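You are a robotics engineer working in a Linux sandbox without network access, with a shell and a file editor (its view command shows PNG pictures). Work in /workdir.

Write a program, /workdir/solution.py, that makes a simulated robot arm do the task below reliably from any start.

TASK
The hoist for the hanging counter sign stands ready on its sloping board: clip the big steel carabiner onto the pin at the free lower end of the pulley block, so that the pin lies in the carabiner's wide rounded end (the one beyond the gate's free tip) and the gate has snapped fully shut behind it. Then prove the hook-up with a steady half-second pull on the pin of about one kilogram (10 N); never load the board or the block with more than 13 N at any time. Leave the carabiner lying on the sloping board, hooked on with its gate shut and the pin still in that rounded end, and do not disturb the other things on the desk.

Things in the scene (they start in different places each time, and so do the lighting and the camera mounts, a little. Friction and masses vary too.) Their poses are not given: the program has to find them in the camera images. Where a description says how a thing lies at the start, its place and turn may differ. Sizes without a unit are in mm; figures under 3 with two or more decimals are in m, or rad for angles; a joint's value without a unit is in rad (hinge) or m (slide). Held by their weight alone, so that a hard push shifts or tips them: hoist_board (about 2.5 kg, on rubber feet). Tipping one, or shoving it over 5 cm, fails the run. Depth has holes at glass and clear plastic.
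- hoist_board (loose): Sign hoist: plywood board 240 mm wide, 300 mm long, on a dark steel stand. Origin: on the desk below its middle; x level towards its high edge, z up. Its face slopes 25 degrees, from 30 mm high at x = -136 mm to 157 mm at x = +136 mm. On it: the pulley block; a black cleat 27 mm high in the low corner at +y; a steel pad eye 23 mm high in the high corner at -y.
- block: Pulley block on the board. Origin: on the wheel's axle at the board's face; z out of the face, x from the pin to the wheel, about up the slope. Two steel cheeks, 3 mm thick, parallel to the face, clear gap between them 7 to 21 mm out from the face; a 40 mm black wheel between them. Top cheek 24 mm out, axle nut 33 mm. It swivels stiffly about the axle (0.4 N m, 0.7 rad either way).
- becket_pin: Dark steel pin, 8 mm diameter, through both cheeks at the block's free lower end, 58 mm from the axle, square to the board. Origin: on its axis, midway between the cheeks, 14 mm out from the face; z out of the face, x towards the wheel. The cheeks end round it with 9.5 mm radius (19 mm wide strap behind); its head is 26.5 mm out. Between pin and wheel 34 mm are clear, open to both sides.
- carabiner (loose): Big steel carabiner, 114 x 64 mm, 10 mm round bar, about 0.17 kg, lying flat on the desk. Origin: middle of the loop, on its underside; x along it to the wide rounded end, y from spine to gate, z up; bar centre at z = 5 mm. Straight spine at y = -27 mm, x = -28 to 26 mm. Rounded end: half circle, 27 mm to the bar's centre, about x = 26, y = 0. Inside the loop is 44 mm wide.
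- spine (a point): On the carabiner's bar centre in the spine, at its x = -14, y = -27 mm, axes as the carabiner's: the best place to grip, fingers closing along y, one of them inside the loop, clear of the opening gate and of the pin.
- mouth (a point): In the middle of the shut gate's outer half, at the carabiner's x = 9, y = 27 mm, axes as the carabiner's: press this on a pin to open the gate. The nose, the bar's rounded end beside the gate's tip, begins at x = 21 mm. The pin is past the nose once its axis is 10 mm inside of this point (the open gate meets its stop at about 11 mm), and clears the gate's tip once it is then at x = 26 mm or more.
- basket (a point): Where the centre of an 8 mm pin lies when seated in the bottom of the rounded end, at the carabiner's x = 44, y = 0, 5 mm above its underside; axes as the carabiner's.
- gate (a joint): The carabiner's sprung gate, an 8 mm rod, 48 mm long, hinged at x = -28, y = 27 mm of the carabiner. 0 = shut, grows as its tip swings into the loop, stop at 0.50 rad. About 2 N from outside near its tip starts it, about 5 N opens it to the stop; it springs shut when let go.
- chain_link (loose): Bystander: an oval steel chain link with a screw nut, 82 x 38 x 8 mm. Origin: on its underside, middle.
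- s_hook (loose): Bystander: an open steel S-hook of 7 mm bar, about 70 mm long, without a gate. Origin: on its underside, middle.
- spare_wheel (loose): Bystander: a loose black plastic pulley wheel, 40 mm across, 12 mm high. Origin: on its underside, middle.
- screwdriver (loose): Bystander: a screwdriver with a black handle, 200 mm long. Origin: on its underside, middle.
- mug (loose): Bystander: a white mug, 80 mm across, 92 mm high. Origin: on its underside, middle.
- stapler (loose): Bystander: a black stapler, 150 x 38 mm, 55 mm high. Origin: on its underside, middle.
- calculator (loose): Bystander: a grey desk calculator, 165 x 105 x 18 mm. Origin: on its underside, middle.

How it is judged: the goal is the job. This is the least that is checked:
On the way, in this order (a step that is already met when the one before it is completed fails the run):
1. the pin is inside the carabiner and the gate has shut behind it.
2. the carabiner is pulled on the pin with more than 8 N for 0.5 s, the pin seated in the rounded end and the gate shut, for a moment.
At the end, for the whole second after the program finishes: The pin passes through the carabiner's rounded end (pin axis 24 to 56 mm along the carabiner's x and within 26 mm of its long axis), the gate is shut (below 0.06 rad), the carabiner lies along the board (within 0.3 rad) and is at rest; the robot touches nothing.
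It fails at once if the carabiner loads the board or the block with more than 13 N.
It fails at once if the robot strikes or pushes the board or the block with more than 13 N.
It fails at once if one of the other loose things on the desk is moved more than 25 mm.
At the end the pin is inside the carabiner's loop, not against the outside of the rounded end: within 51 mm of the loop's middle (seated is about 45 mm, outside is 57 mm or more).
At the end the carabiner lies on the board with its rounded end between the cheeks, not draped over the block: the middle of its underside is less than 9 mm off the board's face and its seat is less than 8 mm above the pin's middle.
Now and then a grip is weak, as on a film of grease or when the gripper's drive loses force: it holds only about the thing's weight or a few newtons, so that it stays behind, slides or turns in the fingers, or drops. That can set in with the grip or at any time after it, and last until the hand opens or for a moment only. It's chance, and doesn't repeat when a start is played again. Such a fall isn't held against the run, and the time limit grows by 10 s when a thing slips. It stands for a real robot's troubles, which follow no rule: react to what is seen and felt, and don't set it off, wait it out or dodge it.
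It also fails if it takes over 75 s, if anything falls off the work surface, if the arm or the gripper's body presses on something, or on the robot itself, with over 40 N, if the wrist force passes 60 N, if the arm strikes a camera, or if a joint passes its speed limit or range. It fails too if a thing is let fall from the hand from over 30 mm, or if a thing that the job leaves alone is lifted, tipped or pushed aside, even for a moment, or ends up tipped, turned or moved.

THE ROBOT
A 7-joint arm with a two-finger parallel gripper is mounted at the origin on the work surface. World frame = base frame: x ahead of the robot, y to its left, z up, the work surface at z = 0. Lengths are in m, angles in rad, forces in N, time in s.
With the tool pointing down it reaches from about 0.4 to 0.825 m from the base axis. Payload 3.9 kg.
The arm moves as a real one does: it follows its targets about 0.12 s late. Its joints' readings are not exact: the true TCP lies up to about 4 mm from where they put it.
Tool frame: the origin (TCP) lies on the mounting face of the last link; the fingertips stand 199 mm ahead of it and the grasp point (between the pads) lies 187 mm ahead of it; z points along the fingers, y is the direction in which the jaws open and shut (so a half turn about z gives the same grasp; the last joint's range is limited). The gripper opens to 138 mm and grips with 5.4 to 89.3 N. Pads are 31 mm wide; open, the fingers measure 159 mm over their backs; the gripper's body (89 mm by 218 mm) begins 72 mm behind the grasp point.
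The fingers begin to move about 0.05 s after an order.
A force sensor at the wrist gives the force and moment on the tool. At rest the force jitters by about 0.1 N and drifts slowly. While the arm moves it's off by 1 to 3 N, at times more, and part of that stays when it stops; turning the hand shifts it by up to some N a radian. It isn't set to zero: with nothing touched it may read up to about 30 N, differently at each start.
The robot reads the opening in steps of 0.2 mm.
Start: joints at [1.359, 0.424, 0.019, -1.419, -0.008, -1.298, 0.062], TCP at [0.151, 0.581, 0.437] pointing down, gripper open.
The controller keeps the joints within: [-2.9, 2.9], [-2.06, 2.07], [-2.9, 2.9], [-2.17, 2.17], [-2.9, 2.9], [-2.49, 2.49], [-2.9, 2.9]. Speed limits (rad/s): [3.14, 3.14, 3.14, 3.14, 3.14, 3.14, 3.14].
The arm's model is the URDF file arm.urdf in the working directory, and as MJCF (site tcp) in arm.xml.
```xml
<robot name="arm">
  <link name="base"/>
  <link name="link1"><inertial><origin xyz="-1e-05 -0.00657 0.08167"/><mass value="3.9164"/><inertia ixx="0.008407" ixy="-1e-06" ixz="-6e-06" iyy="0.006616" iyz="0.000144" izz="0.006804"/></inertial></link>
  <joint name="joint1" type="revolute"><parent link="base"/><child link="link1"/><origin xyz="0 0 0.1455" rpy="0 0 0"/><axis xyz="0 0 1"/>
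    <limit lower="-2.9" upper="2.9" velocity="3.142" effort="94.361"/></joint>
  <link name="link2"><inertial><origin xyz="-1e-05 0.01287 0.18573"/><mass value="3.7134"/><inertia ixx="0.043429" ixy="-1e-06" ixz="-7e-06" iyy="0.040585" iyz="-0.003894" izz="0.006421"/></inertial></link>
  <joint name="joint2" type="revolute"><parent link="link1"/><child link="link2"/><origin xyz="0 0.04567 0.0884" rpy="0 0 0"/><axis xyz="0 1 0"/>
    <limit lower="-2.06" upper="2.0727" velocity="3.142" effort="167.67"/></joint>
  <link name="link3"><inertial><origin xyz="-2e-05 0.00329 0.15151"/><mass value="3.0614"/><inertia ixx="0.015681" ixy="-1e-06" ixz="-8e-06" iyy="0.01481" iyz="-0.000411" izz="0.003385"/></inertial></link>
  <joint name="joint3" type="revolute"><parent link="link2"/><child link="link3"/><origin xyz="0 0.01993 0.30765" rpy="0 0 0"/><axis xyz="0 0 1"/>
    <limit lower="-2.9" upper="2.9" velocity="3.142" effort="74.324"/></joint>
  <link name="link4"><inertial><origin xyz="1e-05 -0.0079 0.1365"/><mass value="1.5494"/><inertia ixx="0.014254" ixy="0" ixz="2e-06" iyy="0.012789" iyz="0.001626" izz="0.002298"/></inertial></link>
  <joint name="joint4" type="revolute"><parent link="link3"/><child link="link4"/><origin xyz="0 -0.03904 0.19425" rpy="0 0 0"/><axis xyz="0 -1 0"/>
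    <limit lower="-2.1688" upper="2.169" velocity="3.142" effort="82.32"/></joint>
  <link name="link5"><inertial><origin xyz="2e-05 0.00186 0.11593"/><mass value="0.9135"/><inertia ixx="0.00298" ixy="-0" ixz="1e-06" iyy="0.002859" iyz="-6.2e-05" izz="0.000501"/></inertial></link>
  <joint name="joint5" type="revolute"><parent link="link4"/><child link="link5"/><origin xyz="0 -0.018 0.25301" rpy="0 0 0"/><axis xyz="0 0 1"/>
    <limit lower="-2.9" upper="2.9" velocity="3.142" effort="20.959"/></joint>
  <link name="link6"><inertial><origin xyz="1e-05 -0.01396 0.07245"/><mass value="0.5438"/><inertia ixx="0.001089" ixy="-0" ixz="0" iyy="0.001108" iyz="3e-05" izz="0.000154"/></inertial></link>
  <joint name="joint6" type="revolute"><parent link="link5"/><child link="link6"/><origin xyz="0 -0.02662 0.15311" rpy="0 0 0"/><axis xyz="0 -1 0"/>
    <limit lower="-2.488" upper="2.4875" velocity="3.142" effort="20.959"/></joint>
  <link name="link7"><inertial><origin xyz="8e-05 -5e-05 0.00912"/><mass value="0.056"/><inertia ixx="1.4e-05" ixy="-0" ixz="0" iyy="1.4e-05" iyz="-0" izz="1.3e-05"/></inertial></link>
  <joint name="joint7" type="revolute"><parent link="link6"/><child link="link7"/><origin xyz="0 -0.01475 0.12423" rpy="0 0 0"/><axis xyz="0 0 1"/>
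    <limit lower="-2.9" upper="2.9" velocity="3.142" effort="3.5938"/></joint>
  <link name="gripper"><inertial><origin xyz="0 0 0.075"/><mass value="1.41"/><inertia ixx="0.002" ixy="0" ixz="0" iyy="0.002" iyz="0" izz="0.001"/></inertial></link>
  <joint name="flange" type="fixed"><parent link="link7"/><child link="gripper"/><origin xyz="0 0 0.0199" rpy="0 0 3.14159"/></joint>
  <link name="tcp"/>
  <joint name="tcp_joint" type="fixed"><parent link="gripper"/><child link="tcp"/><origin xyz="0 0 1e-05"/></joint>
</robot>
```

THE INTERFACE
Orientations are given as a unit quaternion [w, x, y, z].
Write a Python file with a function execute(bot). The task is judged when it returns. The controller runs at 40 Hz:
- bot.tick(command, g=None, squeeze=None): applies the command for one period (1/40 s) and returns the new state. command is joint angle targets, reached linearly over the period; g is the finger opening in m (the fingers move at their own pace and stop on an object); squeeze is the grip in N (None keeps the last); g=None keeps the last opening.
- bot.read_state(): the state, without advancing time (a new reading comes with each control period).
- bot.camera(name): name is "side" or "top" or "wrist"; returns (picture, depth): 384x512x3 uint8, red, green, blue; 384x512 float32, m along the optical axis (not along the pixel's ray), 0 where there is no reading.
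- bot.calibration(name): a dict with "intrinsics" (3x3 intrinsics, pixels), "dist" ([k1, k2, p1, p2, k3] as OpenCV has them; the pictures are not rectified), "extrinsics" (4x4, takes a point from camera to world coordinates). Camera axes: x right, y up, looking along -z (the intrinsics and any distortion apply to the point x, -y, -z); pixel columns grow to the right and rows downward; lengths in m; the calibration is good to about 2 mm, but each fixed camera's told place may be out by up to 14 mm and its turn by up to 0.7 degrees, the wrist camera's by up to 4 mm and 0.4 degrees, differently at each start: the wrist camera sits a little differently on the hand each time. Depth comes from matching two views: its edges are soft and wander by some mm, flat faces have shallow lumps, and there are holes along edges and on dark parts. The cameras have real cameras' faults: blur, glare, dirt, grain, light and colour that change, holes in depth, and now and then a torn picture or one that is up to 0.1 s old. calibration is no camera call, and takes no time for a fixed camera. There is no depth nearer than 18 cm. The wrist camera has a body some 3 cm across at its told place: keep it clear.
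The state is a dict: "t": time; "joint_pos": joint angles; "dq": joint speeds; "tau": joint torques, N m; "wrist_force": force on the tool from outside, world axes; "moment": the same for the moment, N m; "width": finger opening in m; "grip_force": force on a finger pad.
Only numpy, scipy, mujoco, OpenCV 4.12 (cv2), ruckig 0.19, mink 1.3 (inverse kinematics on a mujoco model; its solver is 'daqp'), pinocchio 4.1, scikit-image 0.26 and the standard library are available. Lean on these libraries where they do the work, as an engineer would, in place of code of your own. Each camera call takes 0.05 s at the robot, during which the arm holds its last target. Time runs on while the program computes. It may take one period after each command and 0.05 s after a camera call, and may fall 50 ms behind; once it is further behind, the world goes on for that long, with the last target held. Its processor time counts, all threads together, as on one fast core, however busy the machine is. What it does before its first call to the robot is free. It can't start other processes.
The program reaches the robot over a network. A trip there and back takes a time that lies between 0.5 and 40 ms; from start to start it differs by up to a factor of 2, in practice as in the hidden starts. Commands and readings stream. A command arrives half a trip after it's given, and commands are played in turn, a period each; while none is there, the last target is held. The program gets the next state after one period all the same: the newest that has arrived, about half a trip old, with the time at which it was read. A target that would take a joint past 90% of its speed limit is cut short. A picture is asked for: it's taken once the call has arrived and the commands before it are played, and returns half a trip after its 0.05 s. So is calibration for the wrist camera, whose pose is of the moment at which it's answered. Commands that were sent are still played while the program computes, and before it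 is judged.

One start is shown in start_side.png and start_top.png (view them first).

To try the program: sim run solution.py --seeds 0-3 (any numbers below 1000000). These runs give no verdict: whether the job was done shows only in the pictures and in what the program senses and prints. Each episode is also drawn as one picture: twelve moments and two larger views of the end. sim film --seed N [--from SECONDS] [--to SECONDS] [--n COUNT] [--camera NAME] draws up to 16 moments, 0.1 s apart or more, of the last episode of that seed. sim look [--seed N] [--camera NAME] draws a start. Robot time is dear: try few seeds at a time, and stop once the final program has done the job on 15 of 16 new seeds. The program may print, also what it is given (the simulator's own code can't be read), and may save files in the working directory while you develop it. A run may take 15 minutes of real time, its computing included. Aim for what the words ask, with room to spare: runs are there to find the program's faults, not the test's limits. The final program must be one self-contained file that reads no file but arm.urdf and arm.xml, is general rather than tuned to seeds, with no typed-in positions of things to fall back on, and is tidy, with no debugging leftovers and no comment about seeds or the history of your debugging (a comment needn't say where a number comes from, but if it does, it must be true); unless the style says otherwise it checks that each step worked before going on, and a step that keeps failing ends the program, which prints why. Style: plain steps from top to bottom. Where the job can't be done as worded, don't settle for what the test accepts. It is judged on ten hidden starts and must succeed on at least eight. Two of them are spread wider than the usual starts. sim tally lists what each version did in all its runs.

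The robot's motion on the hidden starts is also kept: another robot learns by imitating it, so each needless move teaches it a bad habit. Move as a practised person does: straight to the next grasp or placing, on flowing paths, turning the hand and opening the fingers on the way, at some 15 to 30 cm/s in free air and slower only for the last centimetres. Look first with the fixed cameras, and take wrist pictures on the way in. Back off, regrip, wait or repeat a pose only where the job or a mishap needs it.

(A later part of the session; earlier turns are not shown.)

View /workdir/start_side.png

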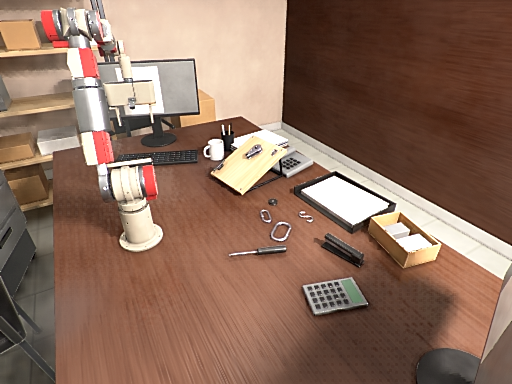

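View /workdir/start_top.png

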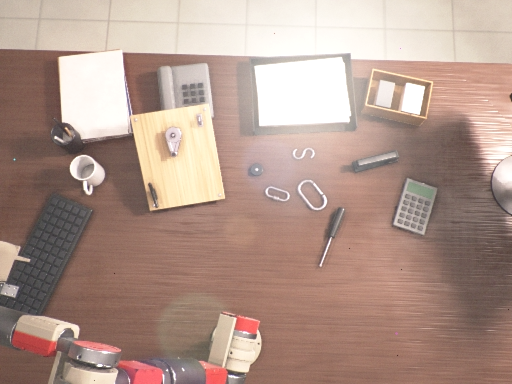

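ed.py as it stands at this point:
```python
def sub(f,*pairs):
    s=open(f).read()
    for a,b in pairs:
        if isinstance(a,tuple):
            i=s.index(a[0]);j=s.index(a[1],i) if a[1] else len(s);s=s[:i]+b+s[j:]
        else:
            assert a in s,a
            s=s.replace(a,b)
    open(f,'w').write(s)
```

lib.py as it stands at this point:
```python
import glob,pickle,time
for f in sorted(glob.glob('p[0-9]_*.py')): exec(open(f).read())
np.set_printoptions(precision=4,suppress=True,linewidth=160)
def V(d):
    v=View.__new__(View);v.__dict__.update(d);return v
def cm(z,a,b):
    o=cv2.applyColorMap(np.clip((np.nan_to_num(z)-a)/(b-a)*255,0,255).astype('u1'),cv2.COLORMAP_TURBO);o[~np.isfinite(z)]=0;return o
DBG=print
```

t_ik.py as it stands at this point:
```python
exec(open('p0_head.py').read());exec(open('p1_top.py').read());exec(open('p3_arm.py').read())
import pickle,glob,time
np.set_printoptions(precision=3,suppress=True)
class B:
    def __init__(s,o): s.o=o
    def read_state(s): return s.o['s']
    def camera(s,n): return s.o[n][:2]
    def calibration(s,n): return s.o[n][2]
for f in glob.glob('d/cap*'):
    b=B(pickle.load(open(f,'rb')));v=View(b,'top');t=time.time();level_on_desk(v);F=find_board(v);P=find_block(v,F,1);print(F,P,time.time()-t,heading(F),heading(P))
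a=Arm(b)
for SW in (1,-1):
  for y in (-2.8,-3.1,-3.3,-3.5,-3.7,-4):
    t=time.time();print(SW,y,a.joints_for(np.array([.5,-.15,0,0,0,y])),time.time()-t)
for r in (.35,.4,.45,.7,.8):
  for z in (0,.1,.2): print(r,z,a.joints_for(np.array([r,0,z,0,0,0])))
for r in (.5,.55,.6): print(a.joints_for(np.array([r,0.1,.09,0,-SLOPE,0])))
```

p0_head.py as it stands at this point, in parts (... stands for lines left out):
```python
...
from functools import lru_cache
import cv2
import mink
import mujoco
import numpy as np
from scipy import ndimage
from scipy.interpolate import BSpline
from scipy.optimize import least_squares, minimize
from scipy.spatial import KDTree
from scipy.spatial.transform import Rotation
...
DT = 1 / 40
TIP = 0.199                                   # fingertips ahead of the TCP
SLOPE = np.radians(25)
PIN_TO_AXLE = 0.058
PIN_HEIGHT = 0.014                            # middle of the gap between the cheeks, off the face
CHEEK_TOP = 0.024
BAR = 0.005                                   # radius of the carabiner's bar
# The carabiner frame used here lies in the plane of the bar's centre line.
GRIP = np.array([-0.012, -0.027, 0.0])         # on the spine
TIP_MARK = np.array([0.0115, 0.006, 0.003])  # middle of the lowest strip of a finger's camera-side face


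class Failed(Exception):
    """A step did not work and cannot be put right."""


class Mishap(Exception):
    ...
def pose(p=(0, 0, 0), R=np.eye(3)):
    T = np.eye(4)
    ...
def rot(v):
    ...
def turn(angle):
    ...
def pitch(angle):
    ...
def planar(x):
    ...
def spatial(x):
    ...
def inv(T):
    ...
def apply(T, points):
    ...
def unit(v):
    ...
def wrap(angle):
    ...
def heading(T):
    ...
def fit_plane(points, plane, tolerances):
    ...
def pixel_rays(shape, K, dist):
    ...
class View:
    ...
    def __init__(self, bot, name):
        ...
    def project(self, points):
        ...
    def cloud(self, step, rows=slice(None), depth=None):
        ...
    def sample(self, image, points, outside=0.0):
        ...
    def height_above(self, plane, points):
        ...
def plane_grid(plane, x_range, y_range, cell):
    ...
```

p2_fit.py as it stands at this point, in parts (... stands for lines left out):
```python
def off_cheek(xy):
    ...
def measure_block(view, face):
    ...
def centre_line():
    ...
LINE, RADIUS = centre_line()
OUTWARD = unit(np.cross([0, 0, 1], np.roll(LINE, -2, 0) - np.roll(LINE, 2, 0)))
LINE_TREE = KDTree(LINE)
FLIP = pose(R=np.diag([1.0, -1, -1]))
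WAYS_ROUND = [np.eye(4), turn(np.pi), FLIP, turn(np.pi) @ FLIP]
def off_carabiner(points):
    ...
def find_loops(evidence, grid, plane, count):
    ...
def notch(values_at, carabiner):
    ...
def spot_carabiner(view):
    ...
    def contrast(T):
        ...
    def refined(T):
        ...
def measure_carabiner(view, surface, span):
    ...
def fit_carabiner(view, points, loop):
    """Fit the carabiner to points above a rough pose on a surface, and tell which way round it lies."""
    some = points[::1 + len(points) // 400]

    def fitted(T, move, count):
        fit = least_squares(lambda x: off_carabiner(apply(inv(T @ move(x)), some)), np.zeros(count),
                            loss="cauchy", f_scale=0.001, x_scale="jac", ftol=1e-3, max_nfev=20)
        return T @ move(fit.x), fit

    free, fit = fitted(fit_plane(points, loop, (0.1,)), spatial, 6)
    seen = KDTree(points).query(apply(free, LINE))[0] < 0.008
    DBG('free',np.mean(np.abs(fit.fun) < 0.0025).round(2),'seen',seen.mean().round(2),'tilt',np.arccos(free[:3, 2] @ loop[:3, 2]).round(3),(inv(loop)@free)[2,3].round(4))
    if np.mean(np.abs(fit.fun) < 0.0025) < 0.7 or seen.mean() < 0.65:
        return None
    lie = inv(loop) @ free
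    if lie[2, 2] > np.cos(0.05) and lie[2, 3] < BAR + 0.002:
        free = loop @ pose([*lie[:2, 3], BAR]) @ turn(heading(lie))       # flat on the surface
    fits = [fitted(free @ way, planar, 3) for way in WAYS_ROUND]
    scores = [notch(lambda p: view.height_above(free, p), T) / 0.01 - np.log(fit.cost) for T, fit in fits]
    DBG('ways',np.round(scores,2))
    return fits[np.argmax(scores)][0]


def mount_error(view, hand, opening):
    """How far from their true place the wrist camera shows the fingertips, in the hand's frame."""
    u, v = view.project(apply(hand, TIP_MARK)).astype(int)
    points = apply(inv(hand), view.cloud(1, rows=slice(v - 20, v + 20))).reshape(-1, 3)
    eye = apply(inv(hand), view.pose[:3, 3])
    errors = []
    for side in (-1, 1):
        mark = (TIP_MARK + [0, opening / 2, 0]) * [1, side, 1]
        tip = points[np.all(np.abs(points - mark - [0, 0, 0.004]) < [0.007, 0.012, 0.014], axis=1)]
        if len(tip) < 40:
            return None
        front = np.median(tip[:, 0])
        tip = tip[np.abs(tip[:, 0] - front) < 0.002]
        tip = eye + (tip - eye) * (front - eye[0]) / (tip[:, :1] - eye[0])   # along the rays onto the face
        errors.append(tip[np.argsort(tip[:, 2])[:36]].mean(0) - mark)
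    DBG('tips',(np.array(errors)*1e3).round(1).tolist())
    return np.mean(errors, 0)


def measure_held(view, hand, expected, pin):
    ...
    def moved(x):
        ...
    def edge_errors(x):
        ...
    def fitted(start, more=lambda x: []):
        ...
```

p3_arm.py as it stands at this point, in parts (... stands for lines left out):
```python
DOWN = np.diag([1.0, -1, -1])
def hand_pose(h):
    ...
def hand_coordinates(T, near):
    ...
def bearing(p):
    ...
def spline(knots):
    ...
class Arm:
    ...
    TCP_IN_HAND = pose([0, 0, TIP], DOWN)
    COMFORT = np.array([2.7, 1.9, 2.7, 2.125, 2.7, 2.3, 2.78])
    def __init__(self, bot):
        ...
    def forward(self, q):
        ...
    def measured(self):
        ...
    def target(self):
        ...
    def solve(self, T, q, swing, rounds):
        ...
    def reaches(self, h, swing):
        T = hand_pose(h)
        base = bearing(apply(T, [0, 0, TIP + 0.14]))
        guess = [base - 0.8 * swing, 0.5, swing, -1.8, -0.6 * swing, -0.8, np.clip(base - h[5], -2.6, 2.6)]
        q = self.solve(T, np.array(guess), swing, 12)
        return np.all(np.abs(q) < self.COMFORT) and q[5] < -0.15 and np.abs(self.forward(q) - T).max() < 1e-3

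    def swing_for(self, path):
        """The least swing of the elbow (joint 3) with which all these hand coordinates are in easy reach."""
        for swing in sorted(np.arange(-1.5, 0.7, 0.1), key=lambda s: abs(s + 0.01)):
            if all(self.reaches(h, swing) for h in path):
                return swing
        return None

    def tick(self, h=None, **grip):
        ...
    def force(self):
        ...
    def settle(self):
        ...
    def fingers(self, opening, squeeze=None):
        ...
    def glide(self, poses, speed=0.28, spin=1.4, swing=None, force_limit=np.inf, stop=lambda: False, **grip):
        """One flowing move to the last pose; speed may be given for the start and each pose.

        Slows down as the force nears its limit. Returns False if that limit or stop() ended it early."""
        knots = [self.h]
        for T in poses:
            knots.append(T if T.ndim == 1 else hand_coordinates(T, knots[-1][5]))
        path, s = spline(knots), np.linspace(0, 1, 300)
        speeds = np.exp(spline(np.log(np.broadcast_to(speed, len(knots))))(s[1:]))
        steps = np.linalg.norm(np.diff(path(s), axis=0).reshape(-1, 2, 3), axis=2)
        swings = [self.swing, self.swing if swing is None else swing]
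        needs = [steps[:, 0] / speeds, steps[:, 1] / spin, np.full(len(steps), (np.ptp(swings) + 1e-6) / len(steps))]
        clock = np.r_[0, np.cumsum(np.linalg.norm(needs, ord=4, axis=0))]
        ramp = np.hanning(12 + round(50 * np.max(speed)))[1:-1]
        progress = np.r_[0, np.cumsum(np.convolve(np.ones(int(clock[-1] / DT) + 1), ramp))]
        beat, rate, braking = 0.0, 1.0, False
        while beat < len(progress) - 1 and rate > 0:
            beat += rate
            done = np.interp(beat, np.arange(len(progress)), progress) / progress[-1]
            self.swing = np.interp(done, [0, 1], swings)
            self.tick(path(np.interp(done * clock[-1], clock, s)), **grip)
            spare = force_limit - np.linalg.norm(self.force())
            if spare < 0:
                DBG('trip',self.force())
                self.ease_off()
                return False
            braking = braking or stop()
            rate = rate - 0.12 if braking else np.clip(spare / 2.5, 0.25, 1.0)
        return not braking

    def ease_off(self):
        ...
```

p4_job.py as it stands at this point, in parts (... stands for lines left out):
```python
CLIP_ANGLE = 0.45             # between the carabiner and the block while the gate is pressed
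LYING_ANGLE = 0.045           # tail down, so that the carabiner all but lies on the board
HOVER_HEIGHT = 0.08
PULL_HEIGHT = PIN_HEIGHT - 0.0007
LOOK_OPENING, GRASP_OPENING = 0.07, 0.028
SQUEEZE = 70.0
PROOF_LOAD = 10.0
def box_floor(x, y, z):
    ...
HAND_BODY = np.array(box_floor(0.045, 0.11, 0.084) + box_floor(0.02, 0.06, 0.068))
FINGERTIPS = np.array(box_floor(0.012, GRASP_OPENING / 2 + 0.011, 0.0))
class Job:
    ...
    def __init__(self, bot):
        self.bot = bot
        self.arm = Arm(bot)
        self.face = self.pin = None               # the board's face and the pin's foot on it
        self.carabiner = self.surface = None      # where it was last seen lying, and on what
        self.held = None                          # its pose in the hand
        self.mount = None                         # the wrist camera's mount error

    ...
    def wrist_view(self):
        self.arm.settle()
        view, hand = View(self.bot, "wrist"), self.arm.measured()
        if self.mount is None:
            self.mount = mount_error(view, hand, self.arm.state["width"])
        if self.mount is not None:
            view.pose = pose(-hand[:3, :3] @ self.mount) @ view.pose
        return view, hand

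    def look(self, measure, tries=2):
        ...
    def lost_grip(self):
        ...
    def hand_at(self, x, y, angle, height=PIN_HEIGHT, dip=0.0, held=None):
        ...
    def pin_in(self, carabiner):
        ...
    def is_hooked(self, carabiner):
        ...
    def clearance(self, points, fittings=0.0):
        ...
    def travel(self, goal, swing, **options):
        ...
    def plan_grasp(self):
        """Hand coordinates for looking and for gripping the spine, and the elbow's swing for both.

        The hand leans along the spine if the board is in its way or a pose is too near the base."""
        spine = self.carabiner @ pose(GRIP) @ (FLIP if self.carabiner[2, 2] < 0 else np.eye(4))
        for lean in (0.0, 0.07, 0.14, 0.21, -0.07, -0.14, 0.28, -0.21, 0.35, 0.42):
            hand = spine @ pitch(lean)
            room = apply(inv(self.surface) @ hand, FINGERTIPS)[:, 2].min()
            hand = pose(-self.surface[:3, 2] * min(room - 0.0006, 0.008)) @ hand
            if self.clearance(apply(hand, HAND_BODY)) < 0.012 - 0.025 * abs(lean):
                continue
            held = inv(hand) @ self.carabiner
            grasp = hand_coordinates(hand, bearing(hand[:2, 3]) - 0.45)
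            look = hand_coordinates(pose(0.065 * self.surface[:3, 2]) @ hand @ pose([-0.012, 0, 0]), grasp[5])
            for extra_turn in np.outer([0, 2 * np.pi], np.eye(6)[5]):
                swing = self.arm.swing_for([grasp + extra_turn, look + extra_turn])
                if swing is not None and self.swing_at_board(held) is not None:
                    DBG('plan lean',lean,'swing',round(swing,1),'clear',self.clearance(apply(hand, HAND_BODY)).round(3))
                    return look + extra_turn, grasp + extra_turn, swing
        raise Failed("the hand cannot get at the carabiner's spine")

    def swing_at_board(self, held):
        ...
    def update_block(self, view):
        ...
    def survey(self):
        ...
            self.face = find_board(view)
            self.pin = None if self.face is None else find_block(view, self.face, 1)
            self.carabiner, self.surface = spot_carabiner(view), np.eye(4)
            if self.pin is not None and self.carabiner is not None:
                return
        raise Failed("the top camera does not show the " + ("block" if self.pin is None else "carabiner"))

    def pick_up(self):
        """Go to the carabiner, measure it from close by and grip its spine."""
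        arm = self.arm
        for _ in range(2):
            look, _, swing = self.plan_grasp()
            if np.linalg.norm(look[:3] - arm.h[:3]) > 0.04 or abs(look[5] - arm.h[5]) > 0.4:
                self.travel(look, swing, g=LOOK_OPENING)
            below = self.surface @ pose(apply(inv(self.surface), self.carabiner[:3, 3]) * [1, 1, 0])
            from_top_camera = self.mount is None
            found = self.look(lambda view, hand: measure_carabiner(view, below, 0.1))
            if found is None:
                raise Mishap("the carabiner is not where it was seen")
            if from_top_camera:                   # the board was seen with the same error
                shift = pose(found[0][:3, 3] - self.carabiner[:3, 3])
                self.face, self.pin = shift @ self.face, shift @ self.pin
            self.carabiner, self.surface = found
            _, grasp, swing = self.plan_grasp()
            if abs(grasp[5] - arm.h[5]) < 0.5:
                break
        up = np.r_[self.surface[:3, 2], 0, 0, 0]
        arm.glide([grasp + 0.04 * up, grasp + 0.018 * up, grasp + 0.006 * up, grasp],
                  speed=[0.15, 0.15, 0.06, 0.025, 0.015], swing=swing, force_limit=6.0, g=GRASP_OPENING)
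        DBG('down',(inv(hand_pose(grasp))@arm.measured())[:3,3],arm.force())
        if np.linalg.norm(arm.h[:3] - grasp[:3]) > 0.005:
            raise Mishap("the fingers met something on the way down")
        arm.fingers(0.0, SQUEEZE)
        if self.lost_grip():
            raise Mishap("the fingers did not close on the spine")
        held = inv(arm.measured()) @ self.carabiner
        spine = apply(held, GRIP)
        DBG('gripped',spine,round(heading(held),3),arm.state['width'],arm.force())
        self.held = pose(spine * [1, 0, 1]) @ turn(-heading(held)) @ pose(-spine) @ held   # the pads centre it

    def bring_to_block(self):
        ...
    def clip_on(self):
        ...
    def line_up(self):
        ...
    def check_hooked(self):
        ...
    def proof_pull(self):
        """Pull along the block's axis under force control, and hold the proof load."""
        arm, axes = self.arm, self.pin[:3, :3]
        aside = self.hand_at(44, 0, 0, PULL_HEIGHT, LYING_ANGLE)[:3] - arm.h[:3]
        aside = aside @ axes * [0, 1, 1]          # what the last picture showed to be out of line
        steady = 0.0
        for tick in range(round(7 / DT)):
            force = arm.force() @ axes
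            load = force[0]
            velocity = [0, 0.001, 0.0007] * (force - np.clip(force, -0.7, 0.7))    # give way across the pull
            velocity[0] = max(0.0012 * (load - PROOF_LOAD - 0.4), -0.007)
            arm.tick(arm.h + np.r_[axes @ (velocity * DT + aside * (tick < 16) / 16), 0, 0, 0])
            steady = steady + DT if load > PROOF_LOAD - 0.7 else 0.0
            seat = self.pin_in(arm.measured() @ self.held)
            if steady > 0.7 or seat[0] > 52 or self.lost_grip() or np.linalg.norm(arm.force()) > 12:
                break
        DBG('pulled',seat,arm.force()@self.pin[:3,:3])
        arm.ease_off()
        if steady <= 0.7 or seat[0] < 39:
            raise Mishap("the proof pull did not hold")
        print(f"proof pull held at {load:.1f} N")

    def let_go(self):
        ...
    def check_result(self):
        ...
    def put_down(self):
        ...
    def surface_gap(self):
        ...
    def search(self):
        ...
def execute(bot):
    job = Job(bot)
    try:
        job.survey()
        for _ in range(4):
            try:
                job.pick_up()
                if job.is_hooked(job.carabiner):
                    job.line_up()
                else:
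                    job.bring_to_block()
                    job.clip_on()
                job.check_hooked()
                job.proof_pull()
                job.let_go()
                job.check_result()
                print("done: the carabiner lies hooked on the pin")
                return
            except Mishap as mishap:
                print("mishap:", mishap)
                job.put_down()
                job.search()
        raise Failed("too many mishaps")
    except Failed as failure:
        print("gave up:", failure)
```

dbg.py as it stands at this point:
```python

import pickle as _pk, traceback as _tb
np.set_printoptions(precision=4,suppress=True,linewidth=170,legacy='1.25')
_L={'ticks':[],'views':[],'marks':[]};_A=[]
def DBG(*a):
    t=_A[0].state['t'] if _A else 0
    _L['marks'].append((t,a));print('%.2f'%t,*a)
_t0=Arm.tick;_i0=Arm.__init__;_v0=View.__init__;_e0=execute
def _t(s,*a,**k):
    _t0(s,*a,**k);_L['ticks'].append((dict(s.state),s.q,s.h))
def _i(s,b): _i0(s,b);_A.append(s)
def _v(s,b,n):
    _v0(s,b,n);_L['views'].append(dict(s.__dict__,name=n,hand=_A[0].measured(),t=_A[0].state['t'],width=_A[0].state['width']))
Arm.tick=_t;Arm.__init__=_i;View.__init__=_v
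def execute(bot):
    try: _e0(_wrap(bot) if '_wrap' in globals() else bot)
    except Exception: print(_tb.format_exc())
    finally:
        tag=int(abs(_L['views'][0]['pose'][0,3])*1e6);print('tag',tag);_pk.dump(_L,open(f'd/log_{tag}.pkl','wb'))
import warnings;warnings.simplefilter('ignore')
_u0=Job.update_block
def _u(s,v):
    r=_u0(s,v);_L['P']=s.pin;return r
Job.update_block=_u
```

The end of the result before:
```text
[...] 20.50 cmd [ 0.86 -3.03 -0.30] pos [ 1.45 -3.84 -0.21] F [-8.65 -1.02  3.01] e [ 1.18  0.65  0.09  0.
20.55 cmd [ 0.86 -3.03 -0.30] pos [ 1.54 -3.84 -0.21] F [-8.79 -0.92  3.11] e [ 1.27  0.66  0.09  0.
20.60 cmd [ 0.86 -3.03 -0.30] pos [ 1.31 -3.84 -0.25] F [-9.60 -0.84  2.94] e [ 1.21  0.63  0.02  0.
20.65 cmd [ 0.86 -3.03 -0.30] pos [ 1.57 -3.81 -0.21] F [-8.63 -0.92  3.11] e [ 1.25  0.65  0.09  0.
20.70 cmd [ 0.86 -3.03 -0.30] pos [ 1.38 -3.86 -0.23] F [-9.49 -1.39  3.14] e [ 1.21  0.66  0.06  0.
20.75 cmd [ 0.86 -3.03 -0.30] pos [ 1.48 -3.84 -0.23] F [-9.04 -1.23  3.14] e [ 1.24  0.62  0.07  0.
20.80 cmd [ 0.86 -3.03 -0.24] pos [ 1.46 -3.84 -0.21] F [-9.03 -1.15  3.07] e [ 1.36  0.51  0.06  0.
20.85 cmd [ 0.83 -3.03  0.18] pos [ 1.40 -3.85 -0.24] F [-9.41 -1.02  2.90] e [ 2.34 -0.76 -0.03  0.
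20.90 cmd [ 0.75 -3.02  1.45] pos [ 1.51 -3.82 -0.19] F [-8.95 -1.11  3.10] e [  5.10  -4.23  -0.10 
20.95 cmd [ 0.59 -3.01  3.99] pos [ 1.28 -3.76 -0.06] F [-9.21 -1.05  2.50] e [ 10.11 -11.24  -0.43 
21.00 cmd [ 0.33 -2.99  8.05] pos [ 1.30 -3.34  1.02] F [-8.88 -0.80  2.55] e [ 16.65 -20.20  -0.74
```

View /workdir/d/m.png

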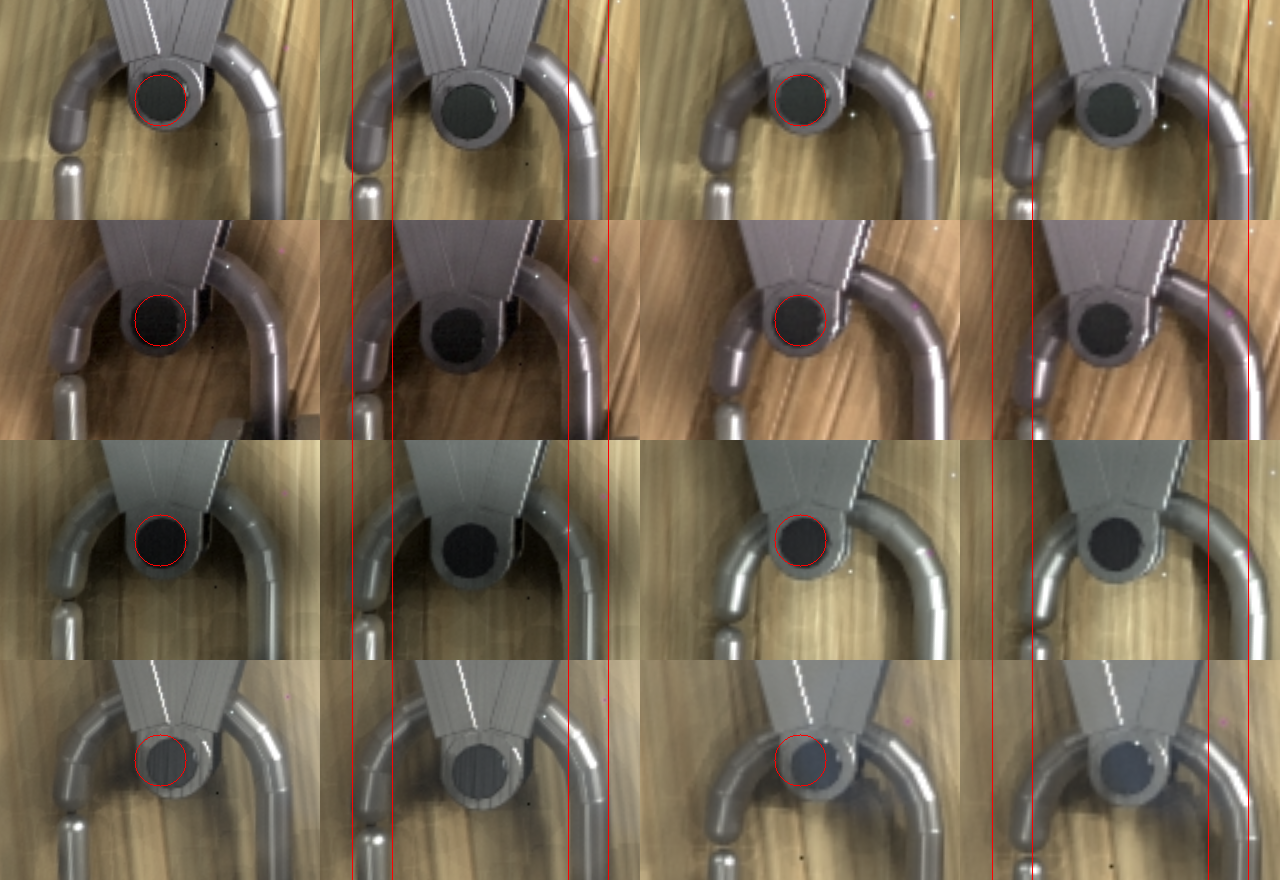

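```bash
cd /workdir; python - <<'E'
from ed import sub
sub('p0_head.py',("0.006, 0.003]","0.006, 0.002]"),("[0.0115,","[0.012,"))
sub('p2_fit.py',("fitted(fit_plane(points, loop, (0.1,)), spatial, 6)","fitted(fit_plane(points, loop, (0.1,)) @ pose([0, 0, -BAR]), spatial, 6)"))
sub('p3_arm.py',
('''            rate = rate - 0.12 if braking else np.clip(spare / 2.5, 0.25, 1.0)''',
'''            if braking:
                rate -= 0.03 / np.interp(done * clock[-1], clock[1:], speeds)
            else:
                rate = np.clip(spare / 2.5, 0.25, 1.0)'''),
('''        for swing in sorted(np.arange(-1.5, 0.7, 0.1), key=lambda s: abs(s + 0.01)):''','''        for swing in [*np.linspace(0, -1.5, 11), 0.3, 0.6]:'''),
("swing, 12)","swing, 8)"))
sub('p4_job.py',
('''        for lean in (0.0,''','''        for lean in dict.fromkeys((self.lean, 0.0,'''),("0.35, 0.42):","0.35, 0.42)):"),
("                    return look + extra_turn","                    self.lean = lean\n                    return look + extra_turn"),
("room - 0.0006,","room - 0.0005,"),
("        self.mount = None ","        self.lean = 0.0                           # of the hand along the spine\n        self.touched_desk = False\n        self.mount = None "),
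("    def pick_up(self):\n        \"\"\"Go to the carabiner, measure it from close by and grip its spine.","    def approach(self):\n        \"\"\"Go to the carabiner and measure it from close by."),
(("                break\n        up =","        arm.fingers(0.0"),'''                return
        raise Mishap("it is not clear which way round the carabiner lies")

    def grip(self):
        """Lower the fingers round the spine and close them.

        The bar is thin, so the first time the fingertips go on until they feel the desk."""
        arm, normal = self.arm, self.surface[:3, 2]
        _, grasp, swing = self.plan_grasp()
        feel = not self.touched_desk and normal[2] > 0.99 and self.carabiner[2, 2] ** 2 > 0.998

        def height():
            return (arm.measured()[:3, 3] - grasp[:3]) @ normal

        def touching():
            if height() > 0.006:
                arm.force_zero = arm.force_zero + 0.1 * np.clip(arm.force(), -1.5, 1.5)    # follow the drift
            return height() < 0.006 and arm.force() @ normal > 1.5

        heights = [0.04, 0.018, 0.008, 0.003, -0.005 if feel else 0.0]
        reached = arm.glide([grasp + np.r_[z * normal, 0, 0, 0] for z in heights],
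                            speed=[0.15, 0.15, 0.08, 0.025, 0.008, 0.007], swing=swing,
                            force_limit=9.0, stop=touching, g=GRASP_OPENING)
        DBG('down',reached,(inv(hand_pose(grasp))@arm.measured())[:3,3],arm.force())
        if height() > 0.005:
            raise Mishap("the fingers met something on the way down")
        if not reached:
            if feel:
                self.touched_desk = True
                error = (height() + 0.0005) * normal
                self.mount = self.mount - error @ arm.measured()[:3, :3]
                self.carabiner = pose(error) @ self.carabiner
            arm.tick(grasp + np.r_[(height() + 0.001) * normal, 0, 0, 0])
'''),
("                job.pick_up()\n","                job.approach()\n                job.grip()\n"),
('''        if self.mount is not None:
            view.pose = pose(-hand[:3, :3] @ self.mount) @ view.pose
''','''        view.pose = pose(-hand[:3, :3] @ self.mount) @ view.pose
'''),
("0.0012 * (load","0.0014 * (load"))
sub('p2_fit.py',('''        if len(tip) < 40:
            return None''','''        if len(tip) < 40:
            continue'''),("    return np.mean(errors, 0)\n","    return np.mean(errors, 0) if errors else np.zeros(3)\n"))
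sub('dbg.py',("_L['P']=s.pin;","_L['P']=s.pin;_L['mount']=s.mount;_L['F']=s.face;"))
E
cat > a11.py <<'E'
from lib import *
for tag in (154056,137622):
    L=pickle.load(open(f'd/log_{tag}.pkl','rb'))
    for d in L['views'][1:(9 if tag==154056 else 2)]:
        v=V(d);measure_carabiner(v,pose([*v.hand[:2,3],0]),.12)
E
python a11.py | grep free
cat p[0-4]_*.py dbg.py > run.py; sim run run.py --seeds 3;  sim run run.py --seeds 6-9
```

```text
free 1.0 seen 1.0 tilt 0.026 0.0049
free 0.99 seen 0.9 tilt 0.03 0.0048
free 1.0 seen 0.91 tilt 0.024 0.0048
free 0.96 seen 0.98 tilt 0.027 0.005
free 0.95 seen 0.98 tilt 0.032 0.005
free 0.99 seen 0.92 tilt 0.022 0.0048
free 0.96 seen 0.92 tilt 0.028 0.0048
free 0.99 seen 1.0 tilt 0.022 0.005
free 0.99 seen 1.0 tilt 0.026 0.0049
seed 3: ran (21.2 s, 0.57 s of it while the program computed)
  peaks (forces smoothed over 0.04 s; joint_speed as a share of its limit): {'wrist_N': 9.26, 'joint_speed': 0.62}
  printed:
    0.00 plan lean 0.28 swing -0.2 clear 0.125
    0.00 travel 0.0 [ 0.3428 -0.2594  0.0721  0.1757 -0.218  -2.4635] -0.15
    4.88 tips [[1.5, -1.5, 0.5], [0.7, -0.7, 0.8]]
    4.88 free 0.98 seen 1.0 tilt 0.023 0.005
    4.88 ways [ 9.56 10.53 10.    9.6 ]
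    4.88 plan lean 0.28 swing -0.3 clear 0.124
    4.88 plan lean 0.28 swing -0.3 clear 0.124
    7.02 down False [ 0.0009 -0.0011 -0.002 ] [-0.7718  0.1107  2.9899]
    7.29 gripped [-0.0005  0.0001  0.0012] -0.0 0.008424000000000001 [ 0.0557 -0.2399 -1.184 ]
    7.29 travel 0.0 [ 0.3743  0.0449  0.1394  0.1834 -0.216  -0.6154] -1.3499999999999999
    9.99 pin moved [-0.0036 -0.0045  0.0006] -0.006 at [0.4722 0.1085 0.1002]
    9.99 heldfit [ 0.0003 -0.001  -0.0023  0.0046 -0.0506 -0.0002 -0.1726] 1.0 gate 1.0 gate top 0.002 27 137
    14.60 heldfit [-0.0003  0.0006  0.      0.007  -0.002   0.0059 -0.2684] 1.0 gate 1.0 gate top 0.0044 26 60
    14.60 hooked [40.5318 -2.5165  0.2474]
    17.67 pulled [45.7215  1.5578  0.8709] [10.0084  1.6232  0.074 ]
    proof pull held at 9.9 N
    19.77 free 0.98 seen 0.87 tilt 0.065 0.0085
    19.77 ways [10.38  9.29  9.34  9.76]
    19.77 result [43.5915  4.6528  2.5611]
    done: the carabiner lies hooked on the pin
    tag 154056
seed 3 drawn, picture: /workdir/pics/film_13_3.png
1 run
seed 6: ran (20.6 s, 0.54 s of it while the program computed)
  peaks (forces smoothed over 0.04 s; joint_speed as a share of its limit): {'wrist_N': 9.68, 'joint_speed': 0.47}
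  printed:
    0.00 plan lean 0.14 swing -0.3 clear 0.103
    0.00 travel 0.0 [ 0.4317 -0.1517  0.0688  0.0482 -0.1315 -2.7904] -0.3
    4.77 tips [[1.3, -1.0, 2.6], [0.2, -2.6, 1.8]]
    4.77 free 0.99 seen 1.0 tilt 0.027 0.0052
    4.77 ways [ 9.35 10.41  9.76  9.42]
    4.77 plan lean 0.14 swing -0.3 clear 0.103
    4.77 plan lean 0.14 swing -0.3 clear 0.103
    6.78 down False [ 0.0001 -0.     -0.0009] [-0.2259  0.0929  2.7268]
    7.06 gripped [0.001  0.0028 0.0037] -0.012 0.008910000000000001 [-3.1833  0.921   8.5071]
    7.06 travel 0.02 [ 0.4037  0.1439  0.1334  0.0796 -0.339  -0.7004] -1.3499999999999999
    9.88 pin moved [0.0028 0.0009 0.    ] -0.046 at [0.513  0.2036 0.1001]
    9.88 heldfit [-0.0016 -0.0001 -0.     -0.0032 -0.0035 -0.0065 -0.2498] 1.0 gate 1.0 gate top 0.0038 21 137
    14.51 heldfit [-0.0011 -0.0005  0.      0.0074 -0.0015  0.0018 -0.3451] 1.0 gate 1.0 gate top 0.0044 21 67
    14.51 hooked [39.5008 -1.6293  0.1162]
    17.08 pulled [46.1768  1.0205 -0.0134] [10.2698 -0.6324 -0.8144]
    proof pull held at 10.2 N
    19.18 free 0.98 seen 0.89 tilt 0.066 0.0083
    19.18 ways [10.31  9.14  9.21  9.59]
    19.18 result [43.8471  1.5889  2.8784]
    done: the carabiner lies hooked on the pin
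    tag 161251
seed 7: ran (21.0 s, 0.7 s of it while the program computed)
  peaks (forces smoothed over 0.04 s; joint_speed as a share of its limit): {'wrist_N': 9.83, 'joint_speed': 0.42}
  printed:
    0.00 plan lean 0.0 swing 0.0 clear 0.065
    0.00 travel 0.02 [ 0.5192 -0.0767  0.0655  0.      0.     -2.4033] 0.0
    4.83 tips [[3.2, 1.2, 0.9], [2.1, 2.1, -1.3]]
    4.83 free 0.99 seen 1.0 tilt 0.026 0.0049
    4.83 ways [ 9.42 10.57  9.87  9.45]
    4.83 plan lean 0.0 swing 0.0 clear 0.064
    4.83 plan lean 0.0 swing 0.0 clear 0.064
    6.92 down False [ 0.0001  0.0001 -0.0016] [-0.1026  0.3384  3.8505]
    7.20 gripped [0.0005 0.0006 0.005 ] 0.005 0.008910000000000001 [-0.8632  0.4074  4.1026]
    7.20 travel 0.04 [ 0.4503  0.1396  0.1395 -0.0451 -0.4352 -0.5916] -1.05
    9.85 pin moved [-0.0035 -0.0054 -0.0007] 0.058 at [0.5445 0.2028 0.0967]
    9.85 heldfit [-0.0025 -0.0017  0.     -0.0084 -0.001   0.004  -0.3913] 1.0 gate 1.0 gate top 0.0036 26 137
    14.45 heldfit [-0.0007 -0.0001  0.0001  0.0064  0.0003  0.002  -0.4472] 1.0 gate 1.0 gate top 0.0044 28 80
    14.45 hooked [39.4765 -2.2818  0.9891]
    17.64 pulled [44.6513  2.0241 -0.8037] [10.0493  0.6338 -1.5597]
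    proof pull held at 10.0 N
    19.57 free 1.0 seen 0.88 tilt 0.071 0.0084
    19.57 ways [10.71  9.21  9.22  9.72]
    19.57 result [42.8225  4.9544  2.6793]
    done: the carabiner lies hooked on the pin
    tag 118300
seed 8: ran (21.23 s, 0.48 s of it while the program computed)
  peaks (forces smoothed over 0.04 s; joint_speed as a share of its limit): {'wrist_N': 9.7, 'joint_speed': 0.48}
  printed:
    0.00 plan lean 0.0 swing -0.3 clear 0.054
    0.00 travel 0.0 [ 0.4623 -0.1116  0.0655  0.      0.     -3.0816] -0.3
    4.80 tips [[0.7, 0.7, 2.8], [0.4, 0.2, 0.4]]
    4.80 free 0.99 seen 1.0 tilt 0.027 0.005
    4.80 ways [ 9.36 10.45  9.78  9.37]
    4.80 plan lean 0.0 swing -0.3 clear 0.054
    4.80 plan lean 0.0 swing -0.3 clear 0.054
    6.80 down False [-0.      0.     -0.0007] [-0.7326  0.318   3.2399]
    7.08 gripped [ 0.0004 -0.0024  0.005 ] 0.003 0.008910000000000001 [ 0.0866 -0.5402  4.4457]
    7.08 travel 0.0 [ 0.4767  0.1195  0.1382  0.0564 -0.4245 -0.4104] -0.8999999999999999
    10.05 pin moved [-0.0064 -0.0062  0.0017] 0.042 at [0.5536 0.1988 0.097 ]
    10.05 heldfit [-0.0008 -0.0008 -0.     -0.0174  0.0055 -0.0057 -0.1142] 1.0 gate 1.0 gate top 0.003 25 137
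    14.64 heldfit [-0.0008  0.0002  0.      0.0146  0.0032  0.0018 -0.3355] 1.0 gate 1.0 gate top 0.0048 27 80
    14.64 hooked [39.4905 -1.5232  1.2649]
    17.81 pulled [44.4199  1.3095 -0.5855] [ 9.5161  2.2986 -1.5388]
    proof pull held at 9.6 N
    19.81 free 0.99 seen 0.87 tilt 0.064 0.0085
    19.81 ways [10.46  9.25  9.28  9.7 ]
    19.81 result [43.3148  3.9967  2.5454]
    done: the carabiner lies hooked on the pin
    tag 159444
seed 9: ran (21.32 s, 0.44 s of it while the program computed)
  peaks (forces smoothed over 0.04 s; joint_speed as a share of its limit): {'wrist_N': 9.83, 'joint_speed': 0.48}
  printed:
    0.00 plan lean 0.0 swing 0.0 clear 0.132
    0.00 travel 0.0 [ 0.4927 -0.2388  0.0655  0.      0.     -2.5881] 0.0
    4.88 tips [[3.2, -1.5, 0.4], [2.4, -2.9, -0.8]]
    4.88 free 0.99 seen 1.0 tilt 0.025 0.0051
    4.88 ways [ 9.39 10.54  9.81  9.47]
    4.88 plan lean 0.0 swing 0.0 clear 0.131
    4.88 plan lean 0.0 swing 0.0 clear 0.131
    7.06 down False [ 0.0006  0.0003 -0.002 ] [-0.351   0.0447  1.9522]
    7.33 gripped [-0.0005 -0.0016  0.005 ] 0.007 0.008910000000000001 [-0.0017  0.0022  3.0883]
    7.33 travel 0.0 [ 0.4706  0.0375  0.145   0.0078 -0.434  -0.3563] -1.05
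    10.23 pin moved [-0.0098 -0.0039  0.0021] -0.02 at [0.5406 0.1189 0.0976]
    10.23 heldfit [-0.0028 -0.0008  0.     -0.0054  0.0006  0.0009 -0.2212] 1.0 gate 1.0 gate top 0.0037 27 137
    14.82 heldfit [-0.0001  0.0001  0.0001  0.0095  0.0045 -0.0024 -0.4194] 1.0 gate 1.0 gate top 0.0046 27 81
    14.82 hooked [39.7028 -0.7975  1.3369]
    17.87 pulled [44.465   0.6708 -0.0551] [ 9.7918  1.212  -1.7688]
    proof pull held at 9.9 N
    19.89 free 0.99 seen 0.86 tilt 0.066 0.0084
    19.89 ways [10.59  9.19  9.23  9.74]
    19.89 result [43.6656  1.39    2.2754]
    done: the carabiner lies hooked on the pin
    tag 143099
seed 6 drawn, picture: /workdir/pics/film_17_6.png
seed 7 drawn, picture: /workdir/pics/film_17_7.png
seed 8 drawn, picture: /workdir/pics/film_17_8.png
seed 9 drawn, picture: /workdir/pics/film_17_9.png
4 run
```

```bash
cd /workdir; sed -i 's/0.006, 0.002\]/0.006, 0.0013]/' p0_head.py; cat > inj.sh <<'E'
# seed, seconds after first grip, kind
cat p[0-4]_*.py dbg.py > run_inj.py
cat >> run_inj.py <<X
class _wrap:
    def __init__(s,b): s.b=b;s.t0=None;s.g=None;s.q=None;s.over=False
    def __getattr__(s,n): return getattr(s.b,n)
    def tick(s,c,g=None,squeeze=None):
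        t=s.b.read_state()['t']
        if g is not None: s.g=g
        if squeeze is not None: s.q=squeeze
        if g==0 and s.t0 is None: s.t0=t
        if s.t0 and s.g>0: s.over=True
        g,q=s.g,s.q
        if s.t0 and not s.over and t>s.t0+$2:
            if '$3'=='weak': q=5.4
            elif '$3'=='loose': g=.0100;q=5.4
            elif t<s.t0+$2+.3: g=.012
        return s.b.tick(c,g=g,squeeze=q)
X
sim run run_inj.py --seeds $1 | grep -v -e tips -e ways -e 'plan lean'
E
bash inj.sh 8 1.3 drop; bash inj.sh 9 2.3 drop; bash inj.sh 7 5.8 drop; bash inj.sh 6 8.5 weak
```

```text
seed 8: ran (11.72 s, 0.62 s of it while the program computed)
  peaks (forces smoothed over 0.04 s; joint_speed as a share of its limit): {'wrist_N': 5.42, 'joint_speed': 0.39}
  printed:
    0.00 travel 0.0 [ 0.4623 -0.1116  0.0655  0.      0.     -3.0816] -0.3
    4.78 free 0.99 seen 1.0 tilt 0.025 0.005
    6.61 down False [-0.      0.      0.0009] [-0.3033  0.8326  5.0798]
    6.88 gripped [ 0.0004 -0.0023  0.005 ] 0.003 0.008910000000000001 [ 0.0397 -0.5515  3.8505]
    6.88 travel 0.0 [ 0.4769  0.1194  0.1366  0.0563 -0.4246 -0.4105] -0.8999999999999999
    mishap: the carabiner slipped out of the fingers
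    10.11 free 0.79 seen 0.39 tilt 0.169 -0.0222
    10.11 free 0.99 seen 0.33 tilt 0.434 -0.0347
    10.11 free 0.96 seen 1.0 tilt 0.002 0.005
    10.11 found [0.455  0.019  0.0037] [ 0.0086 -0.0013  1.    ] 2.6925679462810455 [  -8.0048 -209.9104  106.3901]
    gave up: the hand cannot get at the carabiner's spine
    tag 159444
seed 8 drawn, picture: /workdir/pics/film_18_8.png
1 run
seed 9: ran (57.65 s, 1.75 s of it while the program computed)
  peaks (forces smoothed over 0.04 s; joint_speed as a share of its limit): {'wrist_N': 23.43, 'joint_speed': 0.73}
  printed:
    0.00 travel 0.0 [ 0.4927 -0.2388  0.0655  0.      0.     -2.5881] 0.0
    4.88 free 0.99 seen 1.0 tilt 0.027 0.0051
    7.01 down False [ 0.0006  0.0003 -0.0015] [-0.5465  0.304   2.7014]
    7.28 gripped [-0.0006 -0.0018  0.0051] 0.007 0.008910000000000001 [-0.1689 -0.1253  3.9251]
    7.28 travel 0.0 [ 0.4707  0.038   0.1446  0.0078 -0.4341 -0.3563] -1.05
    mishap: the carabiner slipped out of the fingers
    11.51 pin moved [-0.0099 -0.0053  0.003 ] -0.024 at [0.5402 0.118  0.0979]
    11.51 free 1.0 seen 1.0 tilt 0.019 0.0051
    11.51 found [ 0.4036 -0.0792  0.003 ] [-0.     -0.0041 -1.    ] 0.9094110046117756 [ 235.5801  -17.6738 -108.3733]
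    11.51 travel 0.0 [ 0.3675 -0.0813  0.0635 -0.0041  0.      0.9094] -0.75
    13.70 free 0.94 seen 0.99 tilt 0.026 0.0049
    15.72 down True [0.0001 0.0001 0.    ] [-0.2642 -0.0864  0.0818]
    15.97 gripped [-0.0001 -0.0001  0.0046] 0.001 0.008910000000000001 [-0.2403 -0.1407  0.1313]
    15.97 travel 0.06 [ 0.4482  0.194   0.1385  0.0037 -0.4359  0.5184] -1.05
    18.34 pin moved [ 0.0008 -0.001   0.0003] -0.013 at [0.5409 0.1171 0.0985]
    18.34 heldfit [ 0.0003  0.0004  0.0022 -0.175  -0.0227  0.0295  0.0306] 0.98 gate 1.0 gate top -0.0033 24 137
    mishap: the carabiner has turned in the fingers, or the block cannot be seen
    20.76 trip [-5.121  -1.4506  9.3683]
    22.81 pin moved [-0.0009 -0.0006  0.0001] 0.008 at [0.54   0.1164 0.0983]
    22.81 free 0.82 seen 0.32 tilt 0.191 0.0227
    22.81 free 0.85 seen 0.21 tilt 0.303 0.0131
    22.81 free 0.73 seen 0.16 tilt 1.356 -0.001
    24.93 pin moved [-0.0005  0.0043  0.0004] 0.004 at [0.5392 0.1206 0.0983]
    24.93 free 0.96 seen 0.51 tilt 0.076 0.0229
    24.93 free 0.94 seen 0.37 tilt 0.005 0.0196
    24.93 free 0.63 seen 0.55 tilt 0.963 0.0022
    24.93 free 0.99 seen 0.95 tilt 0.025 0.0049
    24.93 found [0.3253 0.1596 0.0034] [-0.0039  0.0011 -1.    ] 0.4112575980419905 [ 174.7469  118.7147 -108.4836]
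    24.93 travel 0.0 [0.2927 0.1747 0.0641 0.0011 0.0039 0.4113] -1.3499999999999999
    27.42 free 0.98 seen 0.98 tilt 0.027 0.0049
    29.44 down True [-0.      0.0001  0.    ] [-0.0072  0.1651  0.3778]
    29.69 gripped [ 0.0001 -0.0002  0.0045] 0.002 0.008910000000000001 [0.0093 0.3261 0.4776]
    29.69 travel 0.04 [ 0.447   0.196   0.1398  0.0116 -0.4318  0.5197] -1.05
    31.57 pin moved [ 0.0008 -0.0029 -0.0007] -0.009 at [0.5404 0.1178 0.0981]
    31.57 heldfit [ 0.0009 -0.0007  0.0019 -0.1671 -0.037   0.0278 -0.1237] 0.99 gate 1.0 gate top -0.0032 23 137
    mishap: the carabiner has turned in the fingers, or the block cannot be seen
    34.05 trip [-3.3868 -0.3748  5.3513]
    36.05 pin moved [-0.0003 -0.001   0.0003] 0.003 at [0.5401 0.1168 0.0983]
    36.05 free 0.85 seen 0.29 tilt 0.452 0.0391
    36.05 free 0.86 seen 0.19 tilt 2.24 -0.0007
    36.05 free 0.82 seen 0.34 tilt 0.359 0.0356
    38.17 pin moved [-0.0006  0.0029  0.0004] 0.009 at [0.5392 0.1197 0.0983]
    38.17 free 0.96 seen 0.5 tilt 0.053 0.0216
    38.17 free 0.82 seen 0.37 tilt 1.163 -0.0281
    38.17 free 0.97 seen 0.4 tilt 0.03 0.0207
    38.17 free 0.98 seen 0.9 tilt 0.032 0.0046
    38.17 found [0.3309 0.1526 0.0034] [-0.0044  0.0007 -1.    ] 0.5465410151492349 [ 155.4102  133.147  -108.5399]
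    38.17 travel 0.0 [0.2966 0.1631 0.064  0.0007 0.0044 0.5465] -1.5
    40.82 free 0.97 seen 0.97 tilt 0.026 0.005
    42.87 down True [ 0.0013 -0.0026 -0.0006] [0.3692 0.3734 0.1104]
    43.12 gripped [-0.0006  0.0011  0.004 ] 0.009 0.008910000000000001 [-0.3554 -0.1872 -1.6429]
    43.12 travel 0.02 [ 0.4469  0.1951  0.1403 -0.0267 -0.3715  0.5141] -0.75
    44.82 pin moved [ 0.0012 -0.0031 -0.0007] -0.012 at [0.5407 0.1166 0.0982]
    44.82 heldfit [ 0.     -0.0005  0.0002 -0.1254 -0.0369  0.0359 -0.0172] 0.96 gate 0.99 gate top -0.0026 25 137
    50.90 heldfit [-0.0004 -0.0012  0.0001 -0.0499 -0.0017 -0.0048 -0.0314] 0.99 gate 1.0 gate top 0.0014 20 61
    50.90 hooked [38.4932 -1.9259  0.3609]
    54.12 pulled [45.6333  1.4622  2.3578] [9.7791 2.2309 0.5457]
    proof pull held at 9.8 N
    56.19 free 0.95 seen 0.89 tilt 0.068 0.0084
    56.19 result [44.9367  1.7846 -3.1507]
    done: the carabiner lies hooked on the pin
    tag 143099
seed 9 drawn, picture: /workdir/pics/film_19_9.png
1 run
seed 7: ran (28.25 s, 0.83 s of it while the program computed)
  peaks (forces smoothed over 0.04 s; joint_speed as a share of its limit): {'wrist_N': 10.23, 'joint_speed': 0.45}
  printed:
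    0.00 travel 0.02 [ 0.5193 -0.0767  0.0655  0.      0.     -2.4012] 0.0
    4.82 free 0.99 seen 1.0 tilt 0.026 0.0049
    6.85 down False [ 0.      0.0001 -0.0012] [-0.2114  0.3577  2.5179]
    7.12 gripped [0.0004 0.0005 0.005 ] 0.003 0.008910000000000001 [-0.8156  0.5125  4.4914]
    7.12 travel 0.04 [ 0.4492  0.142   0.1383 -0.0462 -0.4361 -0.6091] -1.05
    9.78 pin moved [-0.0028 -0.0061 -0.0002] 0.071 at [0.5447 0.2032 0.0968]
    9.78 heldfit [-0.0025 -0.0012 -0.     -0.008   0.0006 -0.0007 -0.3308] 1.0 gate 1.0 gate top 0.0036 26 137
    13.77 trip [ 0.8069 -0.2262  7.9732]
    mishap: the carabiner did not go on to the pin
    15.09 trip [0.403  0.886  5.4284]
    17.17 pin moved [-0.0002  0.0001  0.0002] -0.007 at [0.5445 0.2033 0.097 ]
    17.17 free 0.91 seen 0.81 tilt 0.074 0.0084
    17.17 found [0.5038 0.2186 0.0868] [-0.4656  0.0903  0.8804] -0.4553139135097056 [44.0923  2.5818  2.5771]
    17.58 free 0.99 seen 0.76 tilt 0.07 0.0084
    19.70 down True [-0.     -0.      0.0001] [-0.2275 -0.0024 -0.27  ]
    19.95 gripped [ 0.0003 -0.0001  0.0062] -0.001 0.009072 [-0.3488 -0.0437  0.0849]
    21.35 heldfit [ 0.0007 -0.0005  0.      0.0015  0.0006  0.0181 -0.393 ] 1.0 gate 1.0 gate top 0.0042 19 81
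    21.35 hooked [39.6532  1.7714  1.3881]
    24.88 pulled [44.6229 -1.3381 -0.9713] [ 9.8854 -0.7827 -2.0403]
    proof pull held at 9.8 N
    26.80 free 0.94 seen 0.88 tilt 0.067 0.0084
    26.80 result [43.3432  1.3086  3.2504]
    done: the carabiner lies hooked on the pin
    tag 118300
seed 7 drawn, picture: /workdir/pics/film_20_7.png
1 run
seed 6: ran (20.43 s, 0.42 s of it while the program computed)
  peaks (forces smoothed over 0.04 s; joint_speed as a share of its limit): {'wrist_N': 9.47, 'joint_speed': 0.46}
  printed:
    0.00 travel 0.0 [ 0.4317 -0.1517  0.0688  0.0482 -0.1315 -2.7904] -0.3
    4.72 free 0.99 seen 1.0 tilt 0.023 0.005
    6.54 down False [-0.0002 -0.      0.0006] [-0.5252 -0.1335  2.3128]
    6.82 gripped [0.001  0.0028 0.0037] -0.012 0.008910000000000001 [-2.4299  1.614   8.4734]
    6.82 travel 0.02 [ 0.4041  0.1438  0.132   0.0795 -0.3385 -0.7004] -1.3499999999999999
    9.64 pin moved [0.0027 0.0014 0.0015] -0.048 at [0.5128 0.2041 0.1   ]
    9.64 heldfit [-0.0015 -0.      0.     -0.0012 -0.0028 -0.0035 -0.3281] 1.0 gate 1.0 gate top 0.004 21 137
    14.18 heldfit [-0.001  -0.0003 -0.      0.0015 -0.0016 -0.0001 -0.4221] 1.0 gate 1.0 gate top 0.0041 21 65
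    14.18 hooked [39.4583 -1.9935  0.2535]
    16.91 pulled [47.5288 -0.5776 -0.5374] [10.3582  1.0532  0.5388]
    proof pull held at 10.3 N
    19.01 free 0.96 seen 0.88 tilt 0.065 0.0084
    19.01 result [44.1434  0.6431  2.7457]
    done: the carabiner lies hooked on the pin
    tag 161251
seed 6 drawn, picture: /workdir/pics/film_21_6.png
1 run
```

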